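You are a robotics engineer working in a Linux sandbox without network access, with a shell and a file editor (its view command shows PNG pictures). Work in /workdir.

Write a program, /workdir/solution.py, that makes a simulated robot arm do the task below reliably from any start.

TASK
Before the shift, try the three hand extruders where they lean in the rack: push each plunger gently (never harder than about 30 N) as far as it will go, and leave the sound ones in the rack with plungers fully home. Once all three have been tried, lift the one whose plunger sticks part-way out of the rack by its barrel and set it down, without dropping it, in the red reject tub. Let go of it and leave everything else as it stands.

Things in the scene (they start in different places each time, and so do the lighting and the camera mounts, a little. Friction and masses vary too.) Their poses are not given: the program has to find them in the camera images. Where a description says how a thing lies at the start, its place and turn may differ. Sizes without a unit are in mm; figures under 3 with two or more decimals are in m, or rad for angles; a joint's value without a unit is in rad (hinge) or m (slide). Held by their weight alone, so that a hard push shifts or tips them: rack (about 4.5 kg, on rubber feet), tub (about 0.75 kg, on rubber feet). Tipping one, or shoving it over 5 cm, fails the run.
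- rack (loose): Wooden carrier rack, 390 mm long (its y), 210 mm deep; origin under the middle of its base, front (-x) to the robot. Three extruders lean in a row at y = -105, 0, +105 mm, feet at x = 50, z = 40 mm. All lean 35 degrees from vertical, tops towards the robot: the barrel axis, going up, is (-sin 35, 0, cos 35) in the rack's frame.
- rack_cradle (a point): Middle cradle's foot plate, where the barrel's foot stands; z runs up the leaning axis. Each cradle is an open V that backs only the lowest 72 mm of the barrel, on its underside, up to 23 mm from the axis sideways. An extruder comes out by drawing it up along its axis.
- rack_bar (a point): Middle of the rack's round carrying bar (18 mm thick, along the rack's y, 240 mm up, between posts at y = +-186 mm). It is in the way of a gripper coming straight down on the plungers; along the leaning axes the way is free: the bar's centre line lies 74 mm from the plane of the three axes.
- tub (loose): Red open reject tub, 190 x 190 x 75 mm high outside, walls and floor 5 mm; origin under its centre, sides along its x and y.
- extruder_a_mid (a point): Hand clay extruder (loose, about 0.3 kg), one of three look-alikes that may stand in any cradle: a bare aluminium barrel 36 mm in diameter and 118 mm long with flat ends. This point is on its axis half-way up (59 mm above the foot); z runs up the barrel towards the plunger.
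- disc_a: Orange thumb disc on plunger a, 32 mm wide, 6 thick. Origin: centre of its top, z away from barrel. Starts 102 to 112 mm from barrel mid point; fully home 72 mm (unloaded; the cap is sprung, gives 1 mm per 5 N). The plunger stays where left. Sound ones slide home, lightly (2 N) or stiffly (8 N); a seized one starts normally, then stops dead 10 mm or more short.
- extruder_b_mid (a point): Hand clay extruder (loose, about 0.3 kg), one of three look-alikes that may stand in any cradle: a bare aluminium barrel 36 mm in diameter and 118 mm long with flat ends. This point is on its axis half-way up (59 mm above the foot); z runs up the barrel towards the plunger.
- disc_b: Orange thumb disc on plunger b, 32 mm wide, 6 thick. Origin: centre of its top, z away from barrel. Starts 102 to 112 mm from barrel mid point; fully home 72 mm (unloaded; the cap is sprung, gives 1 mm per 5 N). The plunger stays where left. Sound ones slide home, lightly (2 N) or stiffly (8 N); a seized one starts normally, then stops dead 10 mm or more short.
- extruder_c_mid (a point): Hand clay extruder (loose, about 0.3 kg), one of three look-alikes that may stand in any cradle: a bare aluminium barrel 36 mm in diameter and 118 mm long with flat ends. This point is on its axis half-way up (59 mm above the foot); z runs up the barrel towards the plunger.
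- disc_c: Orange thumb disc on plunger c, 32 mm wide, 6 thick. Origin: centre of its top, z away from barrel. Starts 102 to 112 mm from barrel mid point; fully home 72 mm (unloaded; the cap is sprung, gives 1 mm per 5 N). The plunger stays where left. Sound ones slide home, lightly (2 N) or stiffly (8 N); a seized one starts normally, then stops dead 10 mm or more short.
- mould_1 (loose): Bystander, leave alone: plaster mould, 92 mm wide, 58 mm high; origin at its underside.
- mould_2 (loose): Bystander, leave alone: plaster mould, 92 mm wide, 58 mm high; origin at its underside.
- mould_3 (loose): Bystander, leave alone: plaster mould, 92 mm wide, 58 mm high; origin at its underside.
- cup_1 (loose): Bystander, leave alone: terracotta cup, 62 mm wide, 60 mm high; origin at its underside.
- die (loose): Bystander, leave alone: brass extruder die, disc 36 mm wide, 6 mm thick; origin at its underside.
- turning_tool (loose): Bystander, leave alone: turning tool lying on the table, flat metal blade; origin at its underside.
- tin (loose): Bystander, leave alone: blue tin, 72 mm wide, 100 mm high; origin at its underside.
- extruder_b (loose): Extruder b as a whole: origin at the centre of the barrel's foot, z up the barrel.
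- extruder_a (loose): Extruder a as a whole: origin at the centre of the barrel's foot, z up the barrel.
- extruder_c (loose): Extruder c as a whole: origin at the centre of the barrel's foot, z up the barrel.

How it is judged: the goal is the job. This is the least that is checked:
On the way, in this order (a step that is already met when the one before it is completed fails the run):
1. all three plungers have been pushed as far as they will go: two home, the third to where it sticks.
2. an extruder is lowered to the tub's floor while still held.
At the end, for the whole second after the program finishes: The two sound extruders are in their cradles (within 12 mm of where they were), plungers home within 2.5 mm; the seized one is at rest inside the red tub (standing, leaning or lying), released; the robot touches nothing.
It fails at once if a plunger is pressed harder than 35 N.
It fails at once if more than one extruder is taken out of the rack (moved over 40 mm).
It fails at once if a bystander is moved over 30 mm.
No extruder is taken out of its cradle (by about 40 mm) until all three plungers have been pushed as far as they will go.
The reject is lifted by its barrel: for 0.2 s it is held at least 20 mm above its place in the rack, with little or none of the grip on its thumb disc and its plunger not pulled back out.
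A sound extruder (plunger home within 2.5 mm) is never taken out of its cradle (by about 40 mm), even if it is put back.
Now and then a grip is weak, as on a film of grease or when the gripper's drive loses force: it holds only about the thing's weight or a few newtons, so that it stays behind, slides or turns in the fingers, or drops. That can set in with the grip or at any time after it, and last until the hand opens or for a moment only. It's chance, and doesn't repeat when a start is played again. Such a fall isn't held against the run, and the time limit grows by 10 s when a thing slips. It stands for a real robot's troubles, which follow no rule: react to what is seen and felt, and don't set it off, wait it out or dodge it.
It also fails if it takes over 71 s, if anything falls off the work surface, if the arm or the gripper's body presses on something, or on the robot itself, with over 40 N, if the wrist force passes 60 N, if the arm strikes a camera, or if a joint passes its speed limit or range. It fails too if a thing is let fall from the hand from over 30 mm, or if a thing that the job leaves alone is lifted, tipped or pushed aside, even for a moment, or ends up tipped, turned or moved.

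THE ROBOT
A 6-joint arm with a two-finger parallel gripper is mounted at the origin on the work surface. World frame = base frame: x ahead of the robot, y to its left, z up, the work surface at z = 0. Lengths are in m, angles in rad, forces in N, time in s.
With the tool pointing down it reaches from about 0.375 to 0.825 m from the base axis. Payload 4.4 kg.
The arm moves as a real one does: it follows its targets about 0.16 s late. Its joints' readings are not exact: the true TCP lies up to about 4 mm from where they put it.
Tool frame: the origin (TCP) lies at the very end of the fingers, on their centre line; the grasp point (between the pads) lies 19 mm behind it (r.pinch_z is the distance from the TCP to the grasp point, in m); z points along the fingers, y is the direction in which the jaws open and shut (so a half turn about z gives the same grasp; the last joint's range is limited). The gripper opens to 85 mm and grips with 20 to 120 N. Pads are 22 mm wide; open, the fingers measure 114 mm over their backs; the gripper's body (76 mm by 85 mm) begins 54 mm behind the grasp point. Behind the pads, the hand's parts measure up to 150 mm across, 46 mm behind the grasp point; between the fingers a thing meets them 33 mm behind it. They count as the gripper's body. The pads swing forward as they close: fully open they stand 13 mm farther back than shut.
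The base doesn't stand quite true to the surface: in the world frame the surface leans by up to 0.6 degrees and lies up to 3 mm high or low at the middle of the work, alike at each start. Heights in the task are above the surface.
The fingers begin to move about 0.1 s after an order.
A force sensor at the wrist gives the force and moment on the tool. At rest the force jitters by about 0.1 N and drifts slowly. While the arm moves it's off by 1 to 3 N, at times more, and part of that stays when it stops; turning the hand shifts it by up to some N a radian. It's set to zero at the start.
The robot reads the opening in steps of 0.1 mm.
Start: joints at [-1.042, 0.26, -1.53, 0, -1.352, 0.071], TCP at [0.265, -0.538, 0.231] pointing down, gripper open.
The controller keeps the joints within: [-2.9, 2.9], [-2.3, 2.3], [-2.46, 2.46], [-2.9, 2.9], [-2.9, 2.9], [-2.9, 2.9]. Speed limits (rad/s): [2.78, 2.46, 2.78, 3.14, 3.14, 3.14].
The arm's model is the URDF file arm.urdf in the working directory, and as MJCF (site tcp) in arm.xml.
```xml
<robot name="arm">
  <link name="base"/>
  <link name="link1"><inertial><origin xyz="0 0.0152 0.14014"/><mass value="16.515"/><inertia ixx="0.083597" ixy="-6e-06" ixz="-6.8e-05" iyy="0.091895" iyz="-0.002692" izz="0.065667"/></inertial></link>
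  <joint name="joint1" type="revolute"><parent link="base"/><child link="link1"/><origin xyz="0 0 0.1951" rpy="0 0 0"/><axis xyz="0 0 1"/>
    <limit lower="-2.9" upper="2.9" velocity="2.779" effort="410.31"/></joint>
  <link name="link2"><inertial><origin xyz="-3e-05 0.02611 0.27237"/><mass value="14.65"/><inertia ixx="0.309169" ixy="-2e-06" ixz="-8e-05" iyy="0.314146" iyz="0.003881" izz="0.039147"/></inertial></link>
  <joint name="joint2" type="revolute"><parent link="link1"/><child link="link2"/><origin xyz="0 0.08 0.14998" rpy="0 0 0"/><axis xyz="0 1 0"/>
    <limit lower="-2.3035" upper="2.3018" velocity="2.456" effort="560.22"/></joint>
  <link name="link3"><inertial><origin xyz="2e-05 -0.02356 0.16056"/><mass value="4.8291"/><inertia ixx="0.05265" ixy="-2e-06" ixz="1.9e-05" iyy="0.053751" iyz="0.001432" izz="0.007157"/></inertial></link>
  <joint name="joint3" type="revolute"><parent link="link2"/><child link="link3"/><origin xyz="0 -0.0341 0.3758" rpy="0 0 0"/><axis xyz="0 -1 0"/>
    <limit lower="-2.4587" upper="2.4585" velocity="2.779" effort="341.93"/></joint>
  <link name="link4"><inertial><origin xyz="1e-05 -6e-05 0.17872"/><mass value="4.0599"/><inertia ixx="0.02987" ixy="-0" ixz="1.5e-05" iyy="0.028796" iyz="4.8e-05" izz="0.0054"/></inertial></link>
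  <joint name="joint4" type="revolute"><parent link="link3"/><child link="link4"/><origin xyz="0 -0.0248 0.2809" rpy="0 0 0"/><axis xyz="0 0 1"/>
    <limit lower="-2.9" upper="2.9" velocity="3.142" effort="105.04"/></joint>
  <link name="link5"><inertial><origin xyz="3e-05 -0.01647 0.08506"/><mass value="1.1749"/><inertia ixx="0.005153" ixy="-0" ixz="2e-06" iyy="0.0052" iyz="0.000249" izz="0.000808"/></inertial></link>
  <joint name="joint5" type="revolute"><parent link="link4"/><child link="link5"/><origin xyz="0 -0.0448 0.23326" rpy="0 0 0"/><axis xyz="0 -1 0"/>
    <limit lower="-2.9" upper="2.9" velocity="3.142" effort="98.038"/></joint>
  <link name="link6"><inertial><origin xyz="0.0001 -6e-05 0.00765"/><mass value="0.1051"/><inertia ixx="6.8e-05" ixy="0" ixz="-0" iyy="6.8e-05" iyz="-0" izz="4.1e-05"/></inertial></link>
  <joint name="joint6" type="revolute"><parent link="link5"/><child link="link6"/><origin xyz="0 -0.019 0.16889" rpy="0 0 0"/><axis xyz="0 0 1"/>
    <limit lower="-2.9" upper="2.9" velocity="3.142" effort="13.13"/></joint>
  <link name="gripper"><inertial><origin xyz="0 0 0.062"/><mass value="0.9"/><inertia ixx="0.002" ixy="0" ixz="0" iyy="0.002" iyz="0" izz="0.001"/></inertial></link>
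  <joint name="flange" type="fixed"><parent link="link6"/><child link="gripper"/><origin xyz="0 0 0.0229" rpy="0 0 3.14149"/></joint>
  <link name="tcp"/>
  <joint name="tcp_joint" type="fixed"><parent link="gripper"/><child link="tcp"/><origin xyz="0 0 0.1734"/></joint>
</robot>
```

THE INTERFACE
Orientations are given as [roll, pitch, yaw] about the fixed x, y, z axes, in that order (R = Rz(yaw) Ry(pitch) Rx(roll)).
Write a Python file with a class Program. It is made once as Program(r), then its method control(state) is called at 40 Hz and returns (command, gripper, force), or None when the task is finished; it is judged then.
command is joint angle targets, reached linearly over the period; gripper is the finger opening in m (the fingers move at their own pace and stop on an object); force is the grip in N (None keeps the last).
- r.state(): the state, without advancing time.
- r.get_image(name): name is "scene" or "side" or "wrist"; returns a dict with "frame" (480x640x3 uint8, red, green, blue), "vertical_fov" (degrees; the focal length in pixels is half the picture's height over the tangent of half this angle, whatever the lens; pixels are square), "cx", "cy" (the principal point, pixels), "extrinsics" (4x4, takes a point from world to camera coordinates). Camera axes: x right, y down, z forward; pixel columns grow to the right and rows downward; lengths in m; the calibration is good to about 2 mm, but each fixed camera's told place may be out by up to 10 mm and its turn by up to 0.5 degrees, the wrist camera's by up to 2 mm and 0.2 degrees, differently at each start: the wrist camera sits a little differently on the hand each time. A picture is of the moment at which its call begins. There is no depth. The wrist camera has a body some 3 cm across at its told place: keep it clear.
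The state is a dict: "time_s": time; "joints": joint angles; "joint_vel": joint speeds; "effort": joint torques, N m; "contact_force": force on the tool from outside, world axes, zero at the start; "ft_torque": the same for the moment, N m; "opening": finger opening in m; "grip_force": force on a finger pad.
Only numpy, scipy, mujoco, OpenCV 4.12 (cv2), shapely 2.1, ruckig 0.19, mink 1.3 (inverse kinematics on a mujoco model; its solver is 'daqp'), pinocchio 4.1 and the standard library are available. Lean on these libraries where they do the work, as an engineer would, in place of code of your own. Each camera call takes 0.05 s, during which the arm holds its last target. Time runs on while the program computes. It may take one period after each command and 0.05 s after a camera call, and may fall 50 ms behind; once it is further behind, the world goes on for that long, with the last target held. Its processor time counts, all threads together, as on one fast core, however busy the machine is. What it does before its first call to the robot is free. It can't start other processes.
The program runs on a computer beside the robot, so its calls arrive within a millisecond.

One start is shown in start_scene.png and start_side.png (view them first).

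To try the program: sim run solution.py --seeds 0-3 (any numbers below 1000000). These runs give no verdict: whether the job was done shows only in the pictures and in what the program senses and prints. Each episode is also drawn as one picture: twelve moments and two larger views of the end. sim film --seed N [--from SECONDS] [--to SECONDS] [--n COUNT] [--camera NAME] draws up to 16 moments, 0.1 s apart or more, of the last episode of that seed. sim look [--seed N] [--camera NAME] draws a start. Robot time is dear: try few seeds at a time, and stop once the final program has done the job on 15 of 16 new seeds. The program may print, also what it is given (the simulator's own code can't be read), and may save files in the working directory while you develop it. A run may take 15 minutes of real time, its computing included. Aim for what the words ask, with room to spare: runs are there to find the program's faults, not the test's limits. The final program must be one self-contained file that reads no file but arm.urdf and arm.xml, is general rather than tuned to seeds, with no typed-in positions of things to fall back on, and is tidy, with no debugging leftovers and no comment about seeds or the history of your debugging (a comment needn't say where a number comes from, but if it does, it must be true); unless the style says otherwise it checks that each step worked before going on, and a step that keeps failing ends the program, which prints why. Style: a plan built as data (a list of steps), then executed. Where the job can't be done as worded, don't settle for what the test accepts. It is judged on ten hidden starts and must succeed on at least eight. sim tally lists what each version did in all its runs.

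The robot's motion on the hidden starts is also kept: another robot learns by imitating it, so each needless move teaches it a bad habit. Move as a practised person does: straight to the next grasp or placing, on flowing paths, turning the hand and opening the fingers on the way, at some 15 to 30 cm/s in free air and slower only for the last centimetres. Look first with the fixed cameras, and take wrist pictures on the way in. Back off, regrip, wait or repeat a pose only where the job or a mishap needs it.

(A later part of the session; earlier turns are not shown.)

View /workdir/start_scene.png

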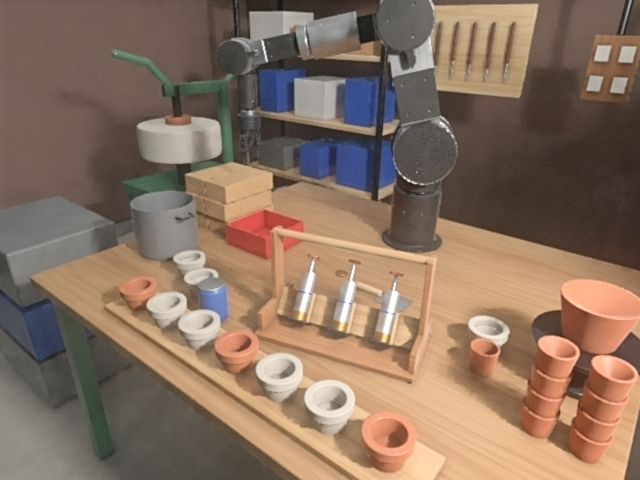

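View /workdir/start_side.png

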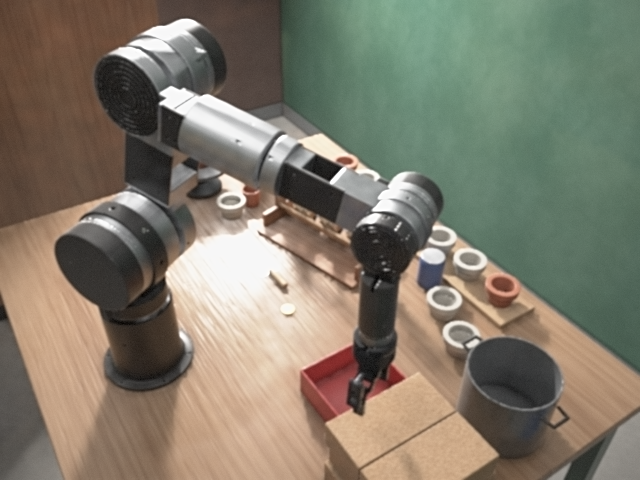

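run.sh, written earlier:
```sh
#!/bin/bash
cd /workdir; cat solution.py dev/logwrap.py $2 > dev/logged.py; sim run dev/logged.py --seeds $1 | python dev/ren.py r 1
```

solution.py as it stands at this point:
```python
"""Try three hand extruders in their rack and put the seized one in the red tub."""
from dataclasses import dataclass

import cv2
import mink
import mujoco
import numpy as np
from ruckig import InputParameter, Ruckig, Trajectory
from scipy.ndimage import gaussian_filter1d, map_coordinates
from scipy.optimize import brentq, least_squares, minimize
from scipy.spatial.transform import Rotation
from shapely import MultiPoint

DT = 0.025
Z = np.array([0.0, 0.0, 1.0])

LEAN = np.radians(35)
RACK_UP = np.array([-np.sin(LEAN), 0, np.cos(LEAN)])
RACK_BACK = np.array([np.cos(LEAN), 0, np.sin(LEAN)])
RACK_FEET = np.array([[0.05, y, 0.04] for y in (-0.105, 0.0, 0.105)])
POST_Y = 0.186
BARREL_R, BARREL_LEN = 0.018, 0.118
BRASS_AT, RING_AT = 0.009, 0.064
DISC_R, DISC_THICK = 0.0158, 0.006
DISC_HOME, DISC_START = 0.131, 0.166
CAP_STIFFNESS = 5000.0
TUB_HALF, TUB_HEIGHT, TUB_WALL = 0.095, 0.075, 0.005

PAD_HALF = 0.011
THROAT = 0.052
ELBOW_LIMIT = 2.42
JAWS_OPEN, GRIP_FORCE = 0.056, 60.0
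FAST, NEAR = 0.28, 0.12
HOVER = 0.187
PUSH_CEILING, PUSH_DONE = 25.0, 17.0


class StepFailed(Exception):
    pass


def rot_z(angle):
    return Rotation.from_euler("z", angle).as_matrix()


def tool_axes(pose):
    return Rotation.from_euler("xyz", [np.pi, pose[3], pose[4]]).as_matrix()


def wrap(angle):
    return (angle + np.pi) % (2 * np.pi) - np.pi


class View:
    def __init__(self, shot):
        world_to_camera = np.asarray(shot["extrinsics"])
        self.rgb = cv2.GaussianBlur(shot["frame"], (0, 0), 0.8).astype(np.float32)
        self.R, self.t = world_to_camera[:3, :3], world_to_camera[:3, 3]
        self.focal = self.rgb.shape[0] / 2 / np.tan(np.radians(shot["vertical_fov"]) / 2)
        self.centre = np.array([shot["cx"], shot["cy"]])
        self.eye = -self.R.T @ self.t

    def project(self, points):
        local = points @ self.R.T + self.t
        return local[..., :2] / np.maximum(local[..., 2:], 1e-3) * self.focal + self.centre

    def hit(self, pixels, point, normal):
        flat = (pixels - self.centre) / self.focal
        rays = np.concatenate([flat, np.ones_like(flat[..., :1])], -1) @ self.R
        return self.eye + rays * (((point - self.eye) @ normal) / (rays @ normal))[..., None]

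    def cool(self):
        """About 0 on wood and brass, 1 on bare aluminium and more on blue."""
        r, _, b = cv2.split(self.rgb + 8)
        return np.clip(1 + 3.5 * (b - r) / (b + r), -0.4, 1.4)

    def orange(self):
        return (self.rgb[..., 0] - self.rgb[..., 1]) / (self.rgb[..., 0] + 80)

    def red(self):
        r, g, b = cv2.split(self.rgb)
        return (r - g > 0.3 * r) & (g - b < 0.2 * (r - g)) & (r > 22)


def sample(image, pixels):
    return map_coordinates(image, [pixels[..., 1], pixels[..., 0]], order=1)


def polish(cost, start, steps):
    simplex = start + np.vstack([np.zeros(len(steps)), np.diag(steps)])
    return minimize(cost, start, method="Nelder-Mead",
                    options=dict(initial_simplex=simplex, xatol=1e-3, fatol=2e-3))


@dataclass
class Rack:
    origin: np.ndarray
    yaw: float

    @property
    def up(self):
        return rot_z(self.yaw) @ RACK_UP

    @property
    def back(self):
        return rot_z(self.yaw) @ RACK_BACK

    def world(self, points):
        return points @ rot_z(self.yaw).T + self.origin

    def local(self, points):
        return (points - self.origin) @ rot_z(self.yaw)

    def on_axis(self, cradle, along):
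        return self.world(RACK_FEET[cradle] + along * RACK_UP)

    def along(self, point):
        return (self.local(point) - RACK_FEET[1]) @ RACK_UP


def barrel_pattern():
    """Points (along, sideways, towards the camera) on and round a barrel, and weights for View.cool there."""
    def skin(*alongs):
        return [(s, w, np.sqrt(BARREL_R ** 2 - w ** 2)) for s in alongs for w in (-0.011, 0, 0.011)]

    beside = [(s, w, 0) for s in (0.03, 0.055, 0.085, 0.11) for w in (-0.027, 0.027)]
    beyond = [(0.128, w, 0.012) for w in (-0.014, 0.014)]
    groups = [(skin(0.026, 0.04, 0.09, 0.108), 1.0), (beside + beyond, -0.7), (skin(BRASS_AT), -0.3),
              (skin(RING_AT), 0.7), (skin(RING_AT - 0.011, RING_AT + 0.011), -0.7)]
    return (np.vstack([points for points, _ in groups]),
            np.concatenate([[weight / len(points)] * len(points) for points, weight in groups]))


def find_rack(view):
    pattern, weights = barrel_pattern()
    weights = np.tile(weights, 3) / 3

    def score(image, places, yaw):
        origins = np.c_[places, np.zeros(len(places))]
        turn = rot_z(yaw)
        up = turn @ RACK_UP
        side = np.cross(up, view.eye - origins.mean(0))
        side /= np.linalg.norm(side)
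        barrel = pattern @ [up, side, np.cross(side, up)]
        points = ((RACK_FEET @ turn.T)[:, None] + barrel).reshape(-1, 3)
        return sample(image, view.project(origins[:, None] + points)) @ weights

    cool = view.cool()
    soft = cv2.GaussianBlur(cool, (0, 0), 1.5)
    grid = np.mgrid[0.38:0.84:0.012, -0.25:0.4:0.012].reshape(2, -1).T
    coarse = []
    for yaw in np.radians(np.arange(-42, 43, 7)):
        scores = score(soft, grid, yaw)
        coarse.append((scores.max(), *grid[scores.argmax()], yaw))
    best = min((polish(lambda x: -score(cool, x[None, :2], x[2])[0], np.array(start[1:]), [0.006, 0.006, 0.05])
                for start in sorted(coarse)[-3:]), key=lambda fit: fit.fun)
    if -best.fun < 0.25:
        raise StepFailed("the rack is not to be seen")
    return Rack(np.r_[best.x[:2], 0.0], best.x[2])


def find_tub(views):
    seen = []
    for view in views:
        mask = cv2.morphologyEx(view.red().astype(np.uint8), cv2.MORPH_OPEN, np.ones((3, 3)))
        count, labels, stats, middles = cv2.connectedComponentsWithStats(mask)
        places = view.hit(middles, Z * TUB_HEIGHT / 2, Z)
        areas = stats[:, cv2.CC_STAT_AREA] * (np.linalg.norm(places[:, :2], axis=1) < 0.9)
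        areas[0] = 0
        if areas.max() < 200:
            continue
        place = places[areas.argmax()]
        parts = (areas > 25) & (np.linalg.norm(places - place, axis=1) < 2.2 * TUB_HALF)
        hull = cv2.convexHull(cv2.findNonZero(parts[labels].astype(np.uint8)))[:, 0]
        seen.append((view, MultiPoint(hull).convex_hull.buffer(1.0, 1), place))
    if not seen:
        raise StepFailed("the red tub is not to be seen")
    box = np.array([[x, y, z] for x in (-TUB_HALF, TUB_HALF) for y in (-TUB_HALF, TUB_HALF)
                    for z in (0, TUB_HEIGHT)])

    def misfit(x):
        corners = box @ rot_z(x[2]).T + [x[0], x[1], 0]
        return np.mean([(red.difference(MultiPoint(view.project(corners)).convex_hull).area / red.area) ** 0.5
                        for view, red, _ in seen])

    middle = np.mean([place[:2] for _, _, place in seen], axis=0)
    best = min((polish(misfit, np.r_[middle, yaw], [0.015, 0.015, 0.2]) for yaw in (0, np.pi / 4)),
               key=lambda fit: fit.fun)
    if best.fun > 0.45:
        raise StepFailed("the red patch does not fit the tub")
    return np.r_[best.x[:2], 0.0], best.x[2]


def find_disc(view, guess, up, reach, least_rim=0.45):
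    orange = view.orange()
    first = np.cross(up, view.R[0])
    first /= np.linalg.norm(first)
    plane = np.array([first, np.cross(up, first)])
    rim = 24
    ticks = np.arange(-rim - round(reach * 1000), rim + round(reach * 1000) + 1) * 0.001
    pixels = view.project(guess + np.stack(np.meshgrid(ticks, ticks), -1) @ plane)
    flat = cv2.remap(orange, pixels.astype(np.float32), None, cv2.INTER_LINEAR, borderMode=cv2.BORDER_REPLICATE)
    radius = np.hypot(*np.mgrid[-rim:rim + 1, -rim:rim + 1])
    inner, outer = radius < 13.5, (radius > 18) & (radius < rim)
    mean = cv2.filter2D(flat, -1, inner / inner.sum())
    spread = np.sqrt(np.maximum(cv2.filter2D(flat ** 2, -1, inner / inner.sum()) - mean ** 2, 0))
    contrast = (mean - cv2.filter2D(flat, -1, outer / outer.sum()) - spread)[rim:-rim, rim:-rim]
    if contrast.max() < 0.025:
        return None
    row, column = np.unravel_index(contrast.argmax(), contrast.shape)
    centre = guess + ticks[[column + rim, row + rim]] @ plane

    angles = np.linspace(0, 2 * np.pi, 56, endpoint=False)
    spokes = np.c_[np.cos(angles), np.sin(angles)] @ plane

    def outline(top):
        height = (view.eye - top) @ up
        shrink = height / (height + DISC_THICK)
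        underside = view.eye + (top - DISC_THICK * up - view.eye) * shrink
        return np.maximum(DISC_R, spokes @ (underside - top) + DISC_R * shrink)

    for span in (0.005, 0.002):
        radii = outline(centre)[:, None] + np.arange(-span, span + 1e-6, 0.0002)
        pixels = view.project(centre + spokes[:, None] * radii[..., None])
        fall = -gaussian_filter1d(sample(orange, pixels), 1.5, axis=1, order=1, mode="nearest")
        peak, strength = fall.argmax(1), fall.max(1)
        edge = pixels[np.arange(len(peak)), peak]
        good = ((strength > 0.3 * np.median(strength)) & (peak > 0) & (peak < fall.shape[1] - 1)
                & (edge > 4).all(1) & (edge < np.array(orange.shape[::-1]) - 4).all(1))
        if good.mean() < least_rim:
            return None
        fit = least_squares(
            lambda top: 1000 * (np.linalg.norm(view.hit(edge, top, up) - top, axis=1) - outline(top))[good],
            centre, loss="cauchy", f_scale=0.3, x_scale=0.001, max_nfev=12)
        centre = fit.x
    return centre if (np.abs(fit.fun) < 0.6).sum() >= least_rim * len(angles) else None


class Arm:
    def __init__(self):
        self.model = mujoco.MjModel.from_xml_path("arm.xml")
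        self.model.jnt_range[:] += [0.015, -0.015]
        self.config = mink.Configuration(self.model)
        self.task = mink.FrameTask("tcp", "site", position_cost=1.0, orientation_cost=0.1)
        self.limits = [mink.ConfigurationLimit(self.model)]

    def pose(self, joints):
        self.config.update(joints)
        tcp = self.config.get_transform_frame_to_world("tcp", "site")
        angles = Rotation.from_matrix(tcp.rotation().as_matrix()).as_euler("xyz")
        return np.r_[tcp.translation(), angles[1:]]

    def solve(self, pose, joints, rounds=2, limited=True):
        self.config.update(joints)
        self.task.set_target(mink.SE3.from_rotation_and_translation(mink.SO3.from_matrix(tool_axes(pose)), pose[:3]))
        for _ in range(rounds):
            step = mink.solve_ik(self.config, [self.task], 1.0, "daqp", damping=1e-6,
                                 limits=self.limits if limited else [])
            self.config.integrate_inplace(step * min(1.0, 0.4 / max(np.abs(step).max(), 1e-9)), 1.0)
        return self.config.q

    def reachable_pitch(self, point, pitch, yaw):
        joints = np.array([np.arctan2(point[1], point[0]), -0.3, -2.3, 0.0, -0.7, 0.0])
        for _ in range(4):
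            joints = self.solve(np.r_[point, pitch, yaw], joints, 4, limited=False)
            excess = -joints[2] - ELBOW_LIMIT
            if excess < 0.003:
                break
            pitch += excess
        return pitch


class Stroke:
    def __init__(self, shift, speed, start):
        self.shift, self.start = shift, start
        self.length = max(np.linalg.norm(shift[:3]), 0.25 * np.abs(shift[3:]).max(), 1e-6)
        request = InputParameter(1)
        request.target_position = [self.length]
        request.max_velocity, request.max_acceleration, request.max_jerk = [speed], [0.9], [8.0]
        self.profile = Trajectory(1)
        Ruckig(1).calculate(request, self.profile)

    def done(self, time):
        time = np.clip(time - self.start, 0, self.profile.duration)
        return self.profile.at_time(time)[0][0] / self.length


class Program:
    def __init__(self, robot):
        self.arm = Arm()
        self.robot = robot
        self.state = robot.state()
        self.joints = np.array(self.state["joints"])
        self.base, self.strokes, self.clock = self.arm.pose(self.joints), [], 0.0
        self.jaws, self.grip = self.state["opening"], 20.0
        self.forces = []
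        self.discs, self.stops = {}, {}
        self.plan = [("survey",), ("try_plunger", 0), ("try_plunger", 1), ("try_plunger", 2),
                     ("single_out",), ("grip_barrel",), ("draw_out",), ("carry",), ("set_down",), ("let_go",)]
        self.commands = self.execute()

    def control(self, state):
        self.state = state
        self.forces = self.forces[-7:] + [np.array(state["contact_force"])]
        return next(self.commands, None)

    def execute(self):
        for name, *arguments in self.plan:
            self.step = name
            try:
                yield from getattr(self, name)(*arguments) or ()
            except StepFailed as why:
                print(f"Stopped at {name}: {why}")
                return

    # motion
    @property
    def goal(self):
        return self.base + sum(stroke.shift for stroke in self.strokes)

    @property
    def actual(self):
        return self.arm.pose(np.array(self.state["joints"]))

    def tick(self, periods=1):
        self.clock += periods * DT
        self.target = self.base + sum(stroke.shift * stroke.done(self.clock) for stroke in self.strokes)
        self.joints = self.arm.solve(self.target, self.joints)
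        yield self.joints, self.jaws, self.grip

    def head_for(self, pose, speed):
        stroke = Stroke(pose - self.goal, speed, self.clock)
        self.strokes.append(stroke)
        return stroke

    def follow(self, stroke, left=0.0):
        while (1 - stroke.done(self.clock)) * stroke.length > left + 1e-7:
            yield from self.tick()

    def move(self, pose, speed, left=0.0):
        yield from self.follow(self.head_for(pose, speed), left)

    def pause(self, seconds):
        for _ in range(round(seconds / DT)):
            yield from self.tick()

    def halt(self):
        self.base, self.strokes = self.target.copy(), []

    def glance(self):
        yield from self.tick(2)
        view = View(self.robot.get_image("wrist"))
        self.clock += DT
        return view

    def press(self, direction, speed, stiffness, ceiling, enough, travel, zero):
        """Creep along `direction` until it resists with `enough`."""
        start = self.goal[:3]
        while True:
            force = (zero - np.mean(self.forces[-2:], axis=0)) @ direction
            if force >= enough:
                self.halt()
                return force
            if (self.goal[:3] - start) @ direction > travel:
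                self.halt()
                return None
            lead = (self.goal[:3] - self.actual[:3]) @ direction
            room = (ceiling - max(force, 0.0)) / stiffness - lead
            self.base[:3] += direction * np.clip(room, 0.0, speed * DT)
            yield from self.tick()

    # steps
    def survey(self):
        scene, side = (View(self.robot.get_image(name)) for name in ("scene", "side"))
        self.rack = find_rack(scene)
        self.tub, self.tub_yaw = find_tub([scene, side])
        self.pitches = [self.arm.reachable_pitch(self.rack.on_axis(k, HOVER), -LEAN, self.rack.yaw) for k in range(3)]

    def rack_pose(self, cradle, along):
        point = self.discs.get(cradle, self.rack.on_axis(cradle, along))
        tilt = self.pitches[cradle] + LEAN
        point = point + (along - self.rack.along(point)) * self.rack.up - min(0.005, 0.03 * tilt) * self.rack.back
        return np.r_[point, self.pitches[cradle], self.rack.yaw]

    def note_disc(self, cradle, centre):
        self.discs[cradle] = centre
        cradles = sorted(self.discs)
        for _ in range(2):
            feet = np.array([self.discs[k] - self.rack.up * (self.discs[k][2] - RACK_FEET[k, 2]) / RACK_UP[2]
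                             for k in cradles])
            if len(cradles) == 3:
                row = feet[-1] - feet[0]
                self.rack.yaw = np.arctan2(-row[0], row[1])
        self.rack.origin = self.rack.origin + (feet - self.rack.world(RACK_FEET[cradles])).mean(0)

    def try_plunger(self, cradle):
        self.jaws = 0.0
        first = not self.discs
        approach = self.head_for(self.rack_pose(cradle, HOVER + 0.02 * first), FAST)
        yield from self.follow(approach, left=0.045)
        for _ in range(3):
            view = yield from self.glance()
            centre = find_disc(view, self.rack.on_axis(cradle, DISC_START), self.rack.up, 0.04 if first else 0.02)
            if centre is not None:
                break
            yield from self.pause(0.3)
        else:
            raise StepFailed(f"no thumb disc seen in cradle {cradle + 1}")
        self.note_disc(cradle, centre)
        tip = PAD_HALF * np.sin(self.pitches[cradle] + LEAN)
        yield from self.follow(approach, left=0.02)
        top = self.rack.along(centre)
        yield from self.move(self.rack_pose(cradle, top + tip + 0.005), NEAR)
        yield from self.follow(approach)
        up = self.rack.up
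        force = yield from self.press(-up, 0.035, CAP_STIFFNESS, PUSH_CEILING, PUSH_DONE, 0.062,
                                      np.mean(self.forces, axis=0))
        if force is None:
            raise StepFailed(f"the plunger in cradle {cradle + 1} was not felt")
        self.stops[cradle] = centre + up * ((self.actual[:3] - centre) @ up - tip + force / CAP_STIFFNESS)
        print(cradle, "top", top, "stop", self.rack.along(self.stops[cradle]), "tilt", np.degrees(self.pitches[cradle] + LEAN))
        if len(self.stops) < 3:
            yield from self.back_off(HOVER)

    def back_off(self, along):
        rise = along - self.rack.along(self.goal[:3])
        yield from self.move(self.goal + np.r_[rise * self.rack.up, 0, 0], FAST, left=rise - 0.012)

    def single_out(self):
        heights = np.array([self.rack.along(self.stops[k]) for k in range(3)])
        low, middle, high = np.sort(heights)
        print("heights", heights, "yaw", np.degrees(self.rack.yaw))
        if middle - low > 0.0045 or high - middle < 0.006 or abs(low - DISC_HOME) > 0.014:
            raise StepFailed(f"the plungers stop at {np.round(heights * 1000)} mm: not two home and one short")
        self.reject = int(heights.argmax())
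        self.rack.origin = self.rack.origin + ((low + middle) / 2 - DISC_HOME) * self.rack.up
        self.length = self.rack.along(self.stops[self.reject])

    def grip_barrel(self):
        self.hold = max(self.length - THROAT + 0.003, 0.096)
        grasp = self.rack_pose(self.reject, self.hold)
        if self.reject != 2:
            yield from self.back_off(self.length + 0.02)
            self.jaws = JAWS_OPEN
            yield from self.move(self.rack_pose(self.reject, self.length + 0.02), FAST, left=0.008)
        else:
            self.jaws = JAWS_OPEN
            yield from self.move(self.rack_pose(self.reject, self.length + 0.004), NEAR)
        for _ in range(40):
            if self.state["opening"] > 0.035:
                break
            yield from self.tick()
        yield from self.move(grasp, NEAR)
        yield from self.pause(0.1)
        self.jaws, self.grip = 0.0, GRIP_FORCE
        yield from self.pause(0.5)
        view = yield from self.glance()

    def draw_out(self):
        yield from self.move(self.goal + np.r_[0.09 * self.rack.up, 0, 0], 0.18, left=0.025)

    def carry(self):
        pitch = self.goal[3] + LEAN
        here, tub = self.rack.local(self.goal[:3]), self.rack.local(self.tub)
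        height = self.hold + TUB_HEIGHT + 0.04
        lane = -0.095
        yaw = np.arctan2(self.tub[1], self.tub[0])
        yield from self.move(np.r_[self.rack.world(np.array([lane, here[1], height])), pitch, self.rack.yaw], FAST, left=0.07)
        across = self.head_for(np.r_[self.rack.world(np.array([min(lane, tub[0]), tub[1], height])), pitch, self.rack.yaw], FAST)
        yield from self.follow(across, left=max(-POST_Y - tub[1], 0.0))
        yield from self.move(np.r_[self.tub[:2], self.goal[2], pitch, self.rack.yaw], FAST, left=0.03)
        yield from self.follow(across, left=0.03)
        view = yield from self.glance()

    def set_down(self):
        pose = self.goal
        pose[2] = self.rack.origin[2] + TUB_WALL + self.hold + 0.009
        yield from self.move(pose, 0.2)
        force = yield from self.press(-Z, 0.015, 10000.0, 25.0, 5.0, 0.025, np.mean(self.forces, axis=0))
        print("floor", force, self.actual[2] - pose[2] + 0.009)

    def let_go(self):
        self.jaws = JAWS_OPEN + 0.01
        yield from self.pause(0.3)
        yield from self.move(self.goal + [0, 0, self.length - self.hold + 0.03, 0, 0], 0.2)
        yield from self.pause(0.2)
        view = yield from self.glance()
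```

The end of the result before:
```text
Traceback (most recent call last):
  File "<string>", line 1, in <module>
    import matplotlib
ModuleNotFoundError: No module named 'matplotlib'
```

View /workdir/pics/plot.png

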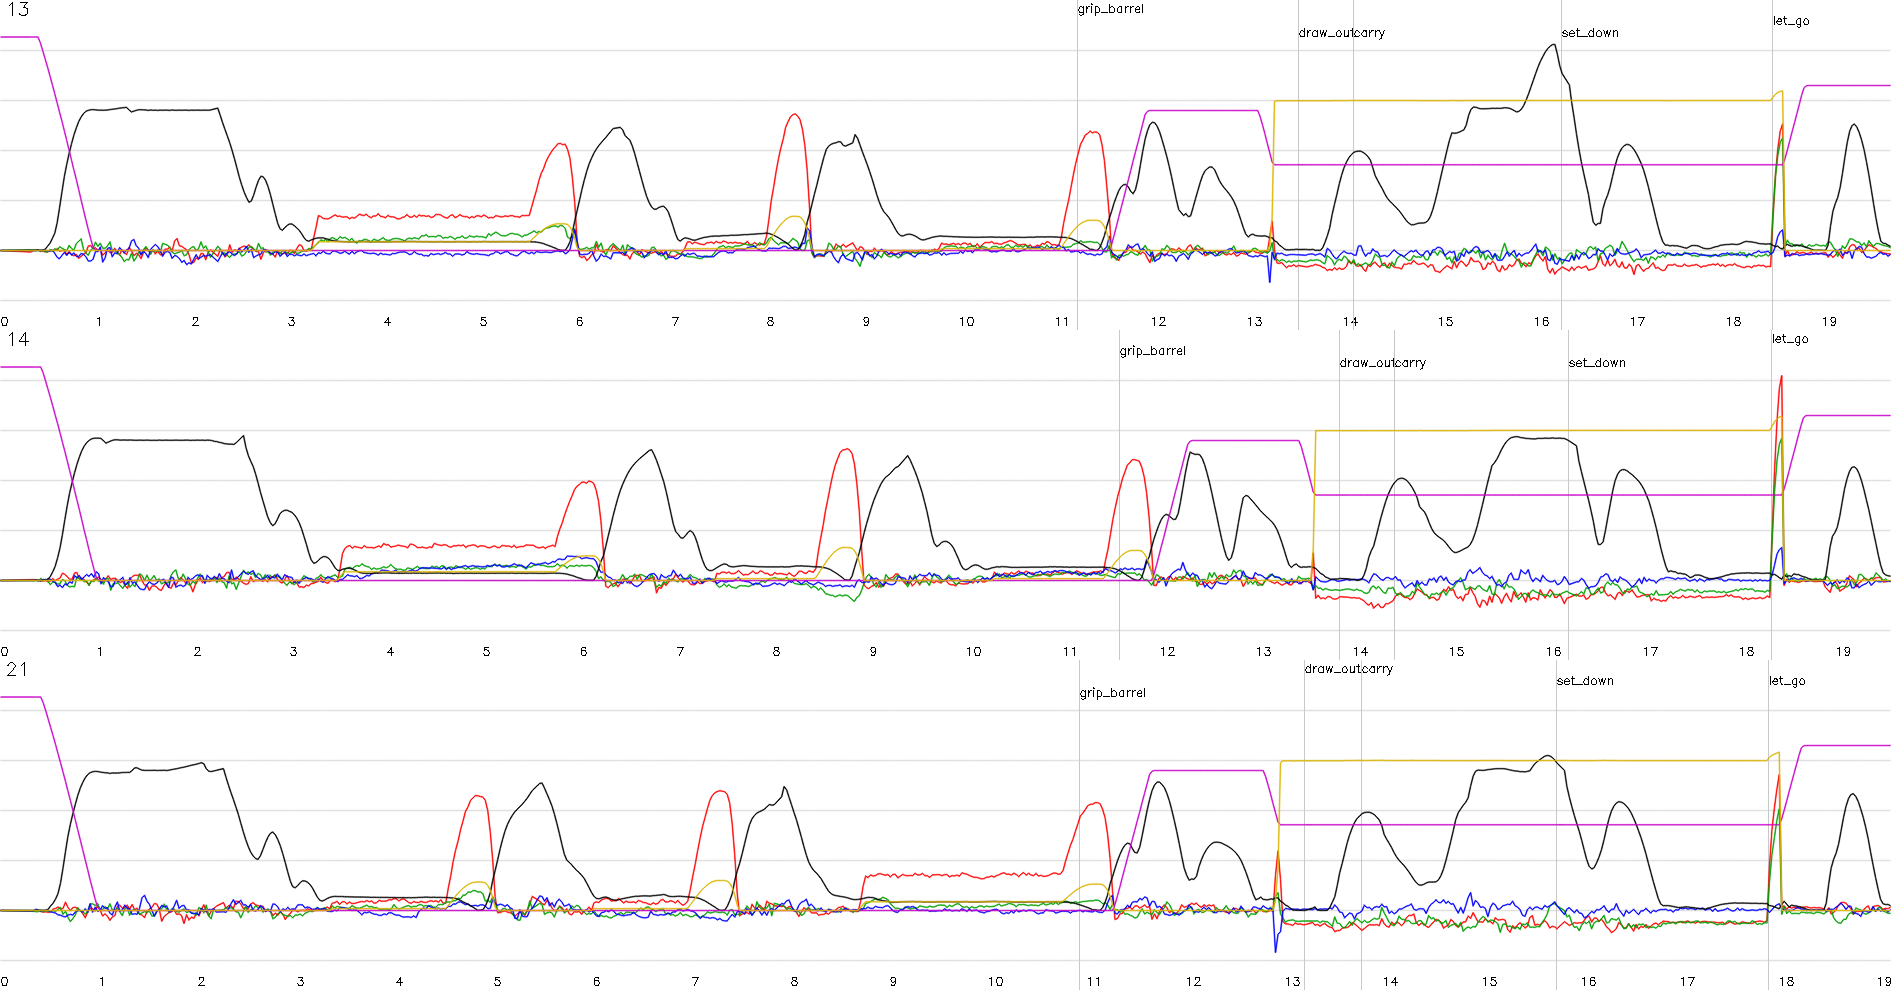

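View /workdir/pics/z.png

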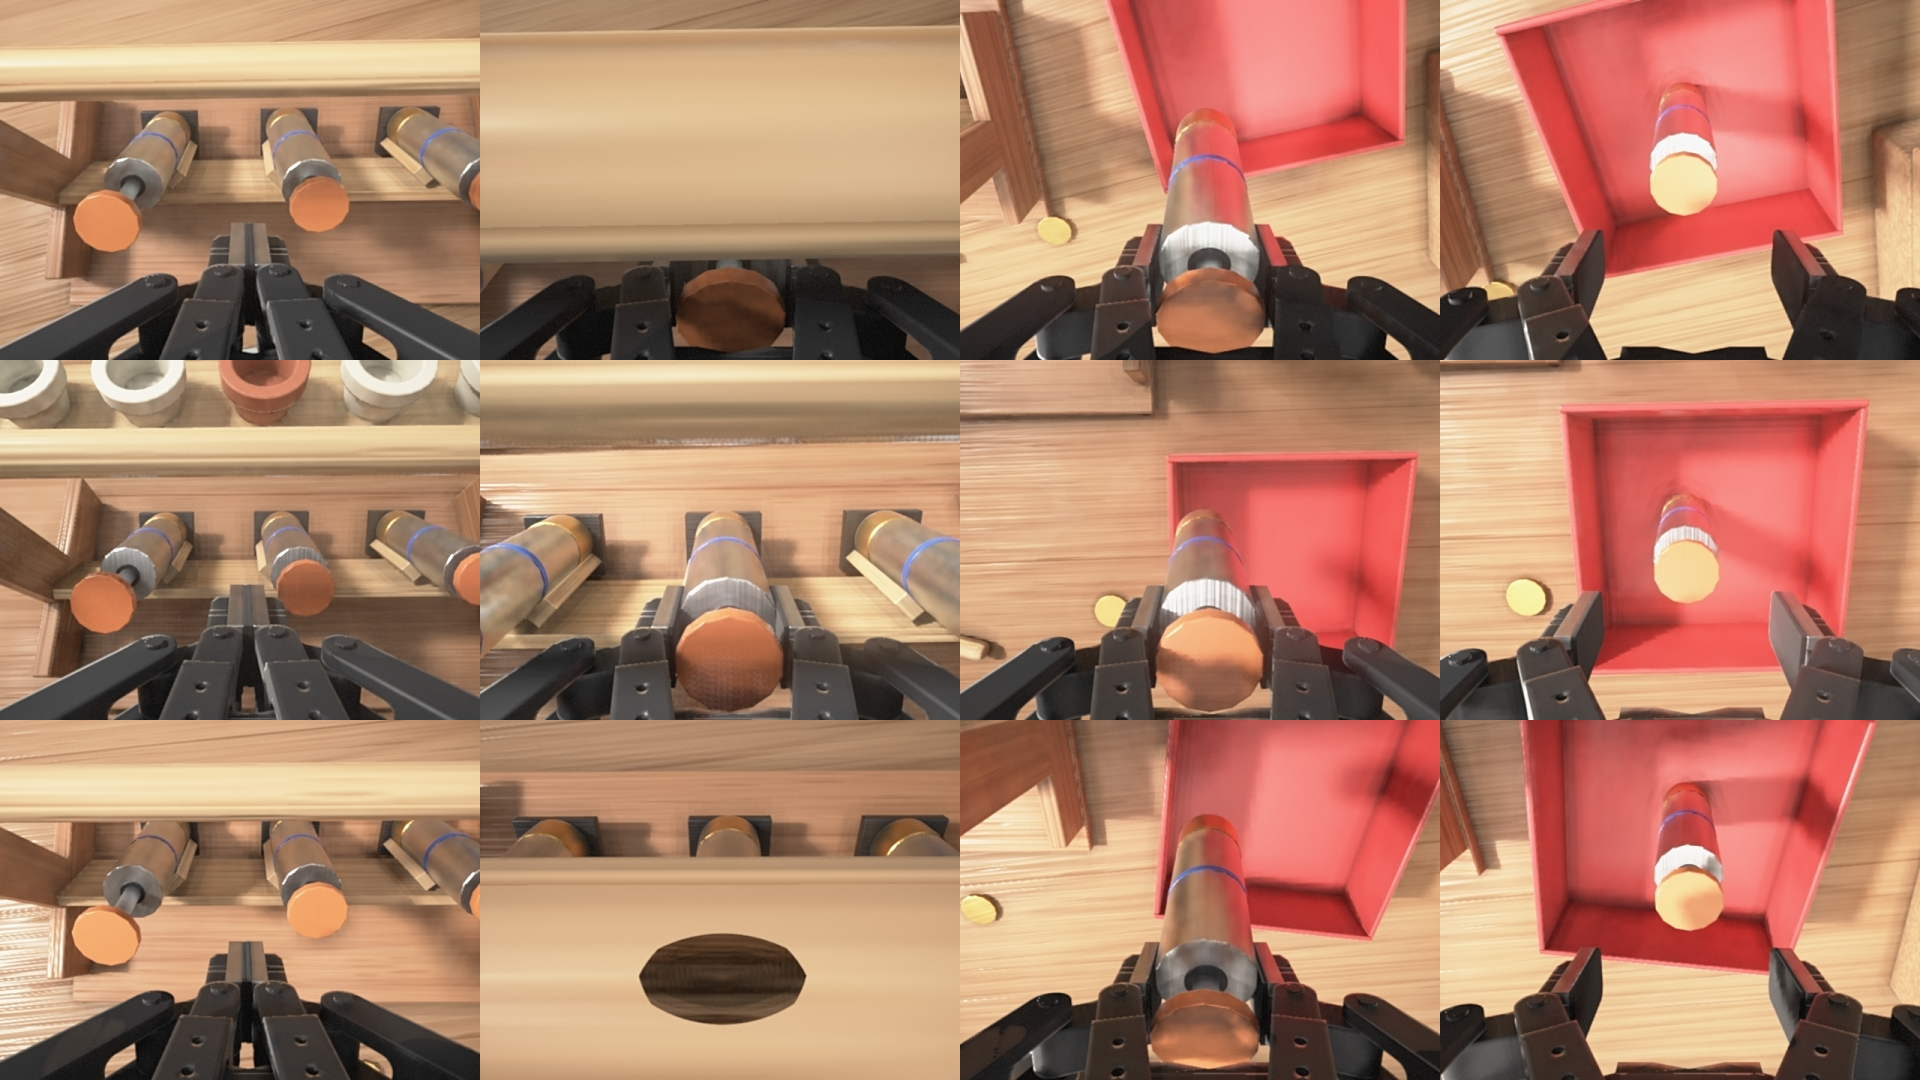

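```bash
cd /workdir; python - <<'E'
s=open('solution.py').read()
a=s.index("class Stroke:")
s=s[:a]+'''class Stroke:
    """One smooth movement through poses, its corners rounded. Strokes that overlap in time add up."""

    def __init__(self, poses, speed, start, rounding):
        scale = np.array([1, 1, 1, TURN_RADIUS, TURN_RADIUS])
        points = [poses[0]]
        u = np.linspace(0, 1, 16)[:, None]
        for before, corner, after in zip(poses, poses[1:], poses[2:]):
            legs = [(end - corner) * min(0.5, rounding / max(np.linalg.norm((end - corner) * scale), 1e-9))
                    for end in (before, after)]
            points.extend(corner + legs[0] * (1 - u) ** 2 + legs[1] * u ** 2)
        self.offsets = np.array(points + [poses[-1]]) - poses[0]
        self.marks = np.r_[0, np.cumsum(np.linalg.norm(np.diff(self.offsets, axis=0) * scale, axis=1) + 1e-8)]
        request = InputParameter(1)
        request.target_position = [self.marks[-1]]
        request.max_velocity, request.max_acceleration, request.max_jerk = [speed], [0.9], [8.0]
        self.profile, self.start = Trajectory(1), start
        Ruckig(1).calculate(request, self.profile)

    def left(self, time):
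        return self.marks[-1] - self.profile.at_time(np.clip(time - self.start, 0, self.profile.duration))[0][0]

    def offset(self, time):
        gone = self.marks[-1] - self.left(time)
        return np.array([np.interp(gone, self.marks, column) for column in self.offsets.T])


@dataclass
class Hold:
    """How the extruder sits in the hand: its foot from the TCP and its axis, in tool axes."""
    foot: np.ndarray
    axis: np.ndarray

    def placed(self, pose):
        axes = tool_axes(pose)
        return pose[:3] + axes @ self.foot, axes @ self.axis

    def pose_for(self, foot, pitch, yaw):
        pose = np.r_[0, 0, 0, pitch, yaw]
        pose[:3] = foot - tool_axes(pose) @ self.foot
        return pose

    @property
    def upright_pitch(self):
        return np.arctan2(-self.axis[0], -self.axis[2])


class Program:
    def __init__(self, robot):
        self.arm = Arm()
        self.robot = robot
        self.state = robot.state()
        self.joints = np.array(self.state["joints"])
        self.base, self.strokes, self.clock = self.arm.pose(self.joints), [], 0.0
        self.jaws, self.grip, self.width = self.state["opening"], 20.0, None
        self.forces = []
        self.discs, self.stops = {}, {}
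        self.plan = [("survey",), ("try_plunger", 0), ("try_plunger", 1), ("try_plunger", 2),
                     ("single_out",), ("grip_barrel",), ("draw_out",), ("carry",), ("set_down",), ("let_go",)]
        self.commands = self.execute()

    def control(self, state):
        self.state = state
        self.forces = self.forces[-7:] + [np.array(state["contact_force"])]
        return next(self.commands, None)

    def execute(self):
        for name, *arguments in self.plan:
            self.step = name
            try:
                yield from getattr(self, name)(*arguments) or ()
            except StepFailed as why:
                print(f"Stopped at {name}: {why}")
                return
            except Slipped:
                self.step = "slipped"
                yield from self.after_slip()
                return

    def after_slip(self):
        print("slipped", self.state["time_s"], self.state["opening"])
        self.width = None
        self.base, self.strokes = self.target.copy(), []
        yield from self.pause(0.6)
        print("opening", self.state["opening"])
        yield from self.glance()
        self.jaws = 0.085
        pose = self.goal
        yield from self.move([np.r_[pose[:2], 0.3, 0.0, pose[4]]], FAST)
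        yield from self.pause(1.0)
        yield from self.glance()
        self.robot.get_image("side")
        self.robot.get_image("scene")
        yield from self.move([self.goal + [0.02, -0.04, -0.04, 0, 0]], FAST)
        yield from self.pause(0.5)
        yield from self.glance()

    # motion
    @property
    def goal(self):
        return self.base + sum(stroke.offsets[-1] for stroke in self.strokes)

    @property
    def actual(self):
        return self.arm.pose(np.array(self.state["joints"]))

    def tick(self, periods=1):
        if self.width is not None and self.state["opening"] < self.width - 0.002:
            raise Slipped
        self.clock += periods * DT
        for stroke in [stroke for stroke in self.strokes if stroke.left(self.clock) < 1e-7]:
            self.base += stroke.offsets[-1]
            self.strokes.remove(stroke)
        self.target = self.base + sum(stroke.offset(self.clock) for stroke in self.strokes)
        self.joints = self.arm.solve(self.target, self.joints)
        yield self.joints, self.jaws, self.grip

    def head_for(self, poses, speed, rounding=0.07):
        self.strokes.append(Stroke([self.goal, *poses], speed, self.clock, rounding))
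        return self.strokes[-1]

    def follow(self, stroke, left=0.0):
        while stroke.left(self.clock) > left + 1e-7:
            yield from self.tick()

    def move(self, poses, speed, left=0.0):
        yield from self.follow(self.head_for(poses, speed), left)

    def pause(self, seconds):
        for _ in range(round(seconds / DT)):
            yield from self.tick()

    def glance(self):
        yield from self.tick(2)
        view = View(self.robot.get_image("wrist"))
        self.clock += DT
        return view

    def press(self, direction, speed, enough, travel):
        """Creep along `direction` until it resists with `enough`."""
        start, zero = self.goal[:3], np.mean(self.forces, axis=0)
        while (self.goal[:3] - start) @ direction < travel:
            before, force = (zero - np.array(self.forces[-2:])) @ direction
            lead = (self.goal[:3] - self.actual[:3]) @ direction
            if force >= enough and before + force >= 1.4 * enough:
                self.base[:3] -= direction * lead
                return force
            room = (PUSH_CEILING - max(force, 0.0)) / CAP_STIFFNESS - lead
            self.base[:3] += direction * np.clip(room, 0.0, speed * DT)
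            yield from self.tick()
        return None

    # steps
    def survey(self):
        scene, side = (View(self.robot.get_image(name)) for name in ("scene", "side"))
        self.rack = find_rack(scene)
        self.tub, self.tub_yaw = find_tub([scene, side])

    def rack_pose(self, cradle, along, pitch=None):
        point = self.discs.get(cradle, self.rack.on_axis(cradle, along))
        point = point + (along - self.rack.along(point)) * self.rack.up
        if pitch is None:
            pitch = self.arm.reachable_pitch(point - SET_BACK * self.rack.back, -LEAN, self.rack.yaw)
        return np.r_[point - min(SET_BACK, 0.03 * (pitch + LEAN)) * self.rack.back, pitch, self.rack.yaw]

    def note_disc(self, cradle, centre):
        self.discs[cradle] = centre
        cradles = sorted(self.discs)
        for _ in range(2):
            feet = np.array([self.discs[k] - self.rack.up * (self.discs[k][2] - RACK_FEET[k, 2]) / RACK_UP[2]
                             for k in cradles])
            if len(cradles) == 3:
                row = feet[-1] - feet[0]
                self.rack.yaw = np.arctan2(-row[0], row[1])
        self.rack.origin = self.rack.origin + (feet - self.rack.world(RACK_FEET[cradles])).mean(0)

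    def round_the_post(self, start, end):
        """The via pose, if one is needed, that keeps a move between two poses in front of the rack's near post."""
        a, b = self.rack.local(start[:3]), self.rack.local(end[:3])
        gate = -POST_Y - 0.04
        if (a[1] - gate) * (b[1] - gate) >= 0:
            return []
        share = (gate - a[1]) / (b[1] - a[1])
        via, excess = start + share * (end - start), a[0] + share * (b[0] - a[0]) - LANE
        via[:3] -= excess * rot_z(self.rack.yaw)[:, 0]
        return [via] if excess > 0.005 else []

    def try_plunger(self, cradle):
        self.jaws = 0.0
        first = not self.discs
        hover = self.rack_pose(cradle, HOVER + 0.025 * first)
        approach = self.head_for(self.round_the_post(self.goal, hover) + [hover], FAST, 0.12)
        yield from self.follow(approach, left=0.05)
        for _ in range(3):
            view = yield from self.glance()
            centre = find_disc(view, self.rack.on_axis(cradle, DISC_START), self.rack.up, 0.045 if first else 0.02)
            if centre is not None:
                break
            print("disc miss", cradle)
            yield from self.pause(0.3)
        else:
            raise StepFailed(f"no thumb disc seen in cradle {cradle + 1}")
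        self.note_disc(cradle, centre)
        top = self.rack.along(centre)
        pitch = self.rack_pose(cradle, top + 0.01)[3]
        tip = PAD_HALF * np.sin(pitch + LEAN)
        yield from self.follow(approach, left=0.03)
        yield from self.move([self.rack_pose(cradle, top + tip + 0.005, pitch)], NEAR)
        yield from self.follow(approach)
        up = self.rack.up
        force = yield from self.press(-up, 0.035, PUSH_DONE, 0.062)
        if force is None:
            raise StepFailed(f"the plunger in cradle {cradle + 1} was not felt")
        self.stops[cradle] = centre + up * ((self.actual[:3] - centre) @ up - tip + force / CAP_STIFFNESS)
        print(cradle, "top %.4f stop %.4f tilt %.1f" % (top, self.rack.along(self.stops[cradle]), np.degrees(pitch + LEAN)))
        if len(self.stops) < 3:
            yield from self.back_off(HOVER)

    def back_off(self, along):
        rise = along - self.rack.along(self.goal[:3])
        yield from self.move([self.goal + np.r_[rise * self.rack.up, 0, 0]], FAST, left=rise - 0.008)

    def single_out(self):
        heights = np.array([self.rack.along(self.stops[k]) for k in range(3)])
        low, middle, high = np.sort(heights)
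        print("heights", heights.round(4), "yaw", np.degrees(self.rack.yaw))
        if middle - low > 0.0045 or high - middle < 0.006 or abs(low - DISC_HOME) > 0.014:
            raise StepFailed(f"the plungers stop at {np.round(heights * 1000)} mm: not two home and one short")
        self.reject = int(heights.argmax())
        self.rack.origin = self.rack.origin + ((low + middle) / 2 - DISC_HOME) * self.rack.up
        self.length = self.rack.along(self.stops[self.reject])

    def close_on(self, foot, axis):
        self.jaws, self.grip = 0.0, GRIP_FORCE
        openings = []
        while len(openings) < 8 or (np.ptp(openings[-3:]) > 0.0003 and len(openings) < 60):
            yield from self.tick()
            openings.append(self.state["opening"])
        self.width = openings[-1]
        pose = self.goal
        axes = tool_axes(pose)
        self.hold = Hold((foot - pose[:3]) @ axes * [1, 0, 1], axis @ axes * [1, 0, 1])
        print("width", self.width, self.state["grip_force"])

    def grip_barrel(self):
        depth = max(self.length - THROAT + 0.003, 0.096)
        depth += 0.015 * (self.rack_pose(self.reject, depth)[3] + LEAN)
        grasp = self.rack_pose(self.reject, depth)
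        self.jaws = JAWS_OPEN
        if self.reject != 2:
            over = self.rack_pose(self.reject, self.length + 0.018)
            yield from self.back_off(self.length + 0.018)
            yield from self.move([over], FAST, left=0.012)
        else:
            yield from self.move([self.rack_pose(self.reject, self.length + 0.005)], NEAR)
        for _ in range(40):
            if self.state["opening"] > 0.03:
                break
            yield from self.tick()
        yield from self.move([grasp], NEAR)
        yield from self.pause(0.05)
        yield from self.close_on(self.stops[self.reject] - self.length * self.rack.up, self.rack.up)

    def draw_out(self):
        foot = self.hold.placed(self.goal)[0] + 0.09 * self.rack.up
        pitch = self.arm.reachable_pitch(self.goal[:3] + 0.09 * self.rack.up, *self.goal[3:])
        yield from self.move([self.hold.pose_for(foot, pitch, self.rack.yaw)], 0.18, left=0.025)

    def carry(self):
        pitch, yaw = self.hold.upright_pitch, self.goal[4]
        height = TUB_HEIGHT + 0.04
        clear = self.hold.pose_for(self.rack.world(np.array([LANE, RACK_FEET[self.reject, 1] - 0.05, height])), pitch, yaw)
        over = self.hold.pose_for(self.tub + height * Z, pitch, yaw)
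        low = self.hold.pose_for(self.tub + (self.rack.origin[2] + TUB_WALL + 0.007) * Z, pitch, yaw)
        stroke = self.head_for([clear, *self.round_the_post(clear, over), over, low], FAST)
        yield from self.follow(stroke, left=0.16)
        view = yield from self.glance()
        yield from self.follow(stroke)

    def set_down(self):
        z = self.goal[2]
        yield from self.pause(0.1)
        force = yield from self.press(-Z, 0.012, 4.0, 0.025)
        print("floor", force, self.actual[2] - z + 0.007)

    def let_go(self):
        self.width, self.jaws = None, JAWS_OPEN + 0.01
        yield from self.pause(0.25)
        yield from self.move([self.goal + [0, 0, 0.07, 0, 0]], 0.2)
        view = yield from self.glance()
'''
s=s.replace("ELBOW_LIMIT = 2.42","ELBOW_LIMIT = 2.435\nTURN_RADIUS = 0.2\nSET_BACK = 0.005\nLANE = -0.1").replace("25.0, 17.0","25.0, 15.0")
s=s.replace("def rot_z","class Slipped(Exception):\n    pass\n\n\ndef rot_z",1)
open('solution.py','w').write(s)
E
cat > dev/drop.py <<'E'

_P2=Program
class Program(_P2):
    """dev only: open the jaws once, a random time after the lift starts"""
    def hook(s,st,c):
        if s.step=='draw_out' and not hasattr(s,'_t0'):
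            s._t0=st['time_s']+np.random.default_rng(int(s.tub[0]*1e6)).uniform(LO,HI); print('inject at +%.2f'%(s._t0-st['time_s']))
        if hasattr(s,'_t0') and s._t0<st['time_s']<s._t0+DUR: return c[0],OPEN,c[2]
        return c
LO,HI,DUR,OPEN=.6,2.9,.25,.042
E
dev/run.sh 0-7 dev/drop.py
```

```text
seed 0: ran (5.18 s, 0.23 s of it while the program computed)
  peaks (forces smoothed over 0.04 s; joint_speed as a share of its limit): {'wrist_N': 1.14, 'joint_speed': 0.27}
  printed:
    disc miss 0
    disc miss 0
    disc miss 0
    Stopped at try_plunger: no thumb disc seen in cradle 1
seed 1: stopped at 15.06 s: the force at the wrist passed 60 N (15.06 s, 0.18 s of it while the program computed)
  peaks (forces smoothed over 0.04 s; joint_speed as a share of its limit): {'wrist_N': 77.15, 'joint_speed': 0.35}
  printed:
    0 top 0.1636 stop 0.1280 tilt 6.7
    1 top 0.1648 stop 0.1281 tilt 10.0
    2 top 0.1700 stop 0.1418 tilt 6.9
    heights [0.1279 0.1286 0.1418] yaw -1.4707973816634345
    width 0.034272 59.84527945518494
    inject at +2.75
seed 2: ran (18.92 s, 0.19 s of it while the program computed)
  peaks (forces smoothed over 0.04 s; joint_speed as a share of its limit): {'wrist_N': 25.63, 'joint_speed': 0.47}
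  printed:
    0 top 0.1649 stop 0.1301 tilt 8.9
    1 top 0.1642 stop 0.1292 tilt 7.1
    2 top 0.1703 stop 0.1427 tilt 0.0
    heights [0.1296 0.1296 0.1427] yaw -7.776689691959203
    width 0.03417 59.86728250980377
    inject at +1.50
    slipped 13.7917 0.028764
    opening 0.0
seed 3: ran (20.1 s, 0.23 s of it while the program computed)
  peaks (forces smoothed over 0.04 s; joint_speed as a share of its limit): {'wrist_N': 27.79, 'joint_speed': 0.46}
  printed:
    0 top 0.1751 stop 0.1419 tilt 13.6
    1 top 0.1640 stop 0.1297 tilt 14.3
    2 top 0.1682 stop 0.1312 tilt 8.2
    heights [0.1418 0.1297 0.1312] yaw 7.1207288129943604
    width 0.034068 59.92306351661682
    inject at +1.23
    slipped 14.95 0.028764
    opening 0.0
seed 4: ran (19.54 s, 0.14 s of it while the program computed)
  peaks (forces smoothed over 0.04 s; joint_speed as a share of its limit): {'wrist_N': 21.16, 'joint_speed': 0.47}
  printed:
    disc miss 0
    0 top 0.1765 stop 0.1317 tilt 7.8
    1 top 0.1540 stop 0.1300 tilt 0.9
    2 top 0.1623 stop 0.1421 tilt 0.0
    heights [0.1303 0.1307 0.1421] yaw -7.727967898028372
    width 0.03417 60.63655972480774
    inject at +0.77
    slipped 14.3917 0.028764
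    opening 0.0
seed 5: stopped at 71.00 s: out of time (71.0 s, 0.21 s of it while the program computed)
  peaks (forces smoothed over 0.04 s; joint_speed as a share of its limit): {'wrist_N': 23.14, 'joint_speed': 0.27}
  printed:
    0 top 0.1714 stop 0.1313 tilt 0.0
seed 6: ran (21.42 s, 0.23 s of it while the program computed)
  peaks (forces smoothed over 0.04 s; joint_speed as a share of its limit): {'wrist_N': 31.36, 'joint_speed': 0.42}
  printed:
    disc miss 0
    0 top 0.1664 stop 0.1304 tilt 0.0
    disc miss 1
    disc miss 1
    1 top 0.1600 stop 0.1295 tilt 0.0
    disc miss 2
    2 top 0.1680 stop 0.1424 tilt 0.0
    heights [0.1296 0.1305 0.1424] yaw -0.09587801866124634
    width 0.03417 60.245089530944824
    inject at +2.74
    slipped 15.925 0.028764
    opening 0.0
seed 7: ran (20.26 s, 0.16 s of it while the program computed)
  peaks (forces smoothed over 0.04 s; joint_speed as a share of its limit): {'wrist_N': 25.87, 'joint_speed': 0.46}
  printed:
    0 top 0.1742 stop 0.1427 tilt 0.0
    1 top 0.1636 stop 0.1320 tilt 0.0
    2 top 0.1712 stop 0.1312 tilt 0.0
    heights [0.1423 0.1325 0.1312] yaw 6.257167658957688
    width 0.034068 59.89170491695404
    inject at +1.14
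    slipped 15.1083 0.028764
    opening 0.0
seed 0 drawn, picture: /workdir/pics/film_40_0.png
seed 1 drawn, picture: /workdir/pics/film_40_1.png
seed 2 drawn, picture: /workdir/pics/film_40_2.png
seed 3 drawn, picture: /workdir/pics/film_40_3.png
seed 4 drawn, picture: /workdir/pics/film_40_4.png
seed 5 drawn, picture: /workdir/pics/film_40_5.png
seed 6 drawn, picture: /workdir/pics/film_40_6.png
seed 7 drawn, picture: /workdir/pics/film_40_7.png
8 run
```

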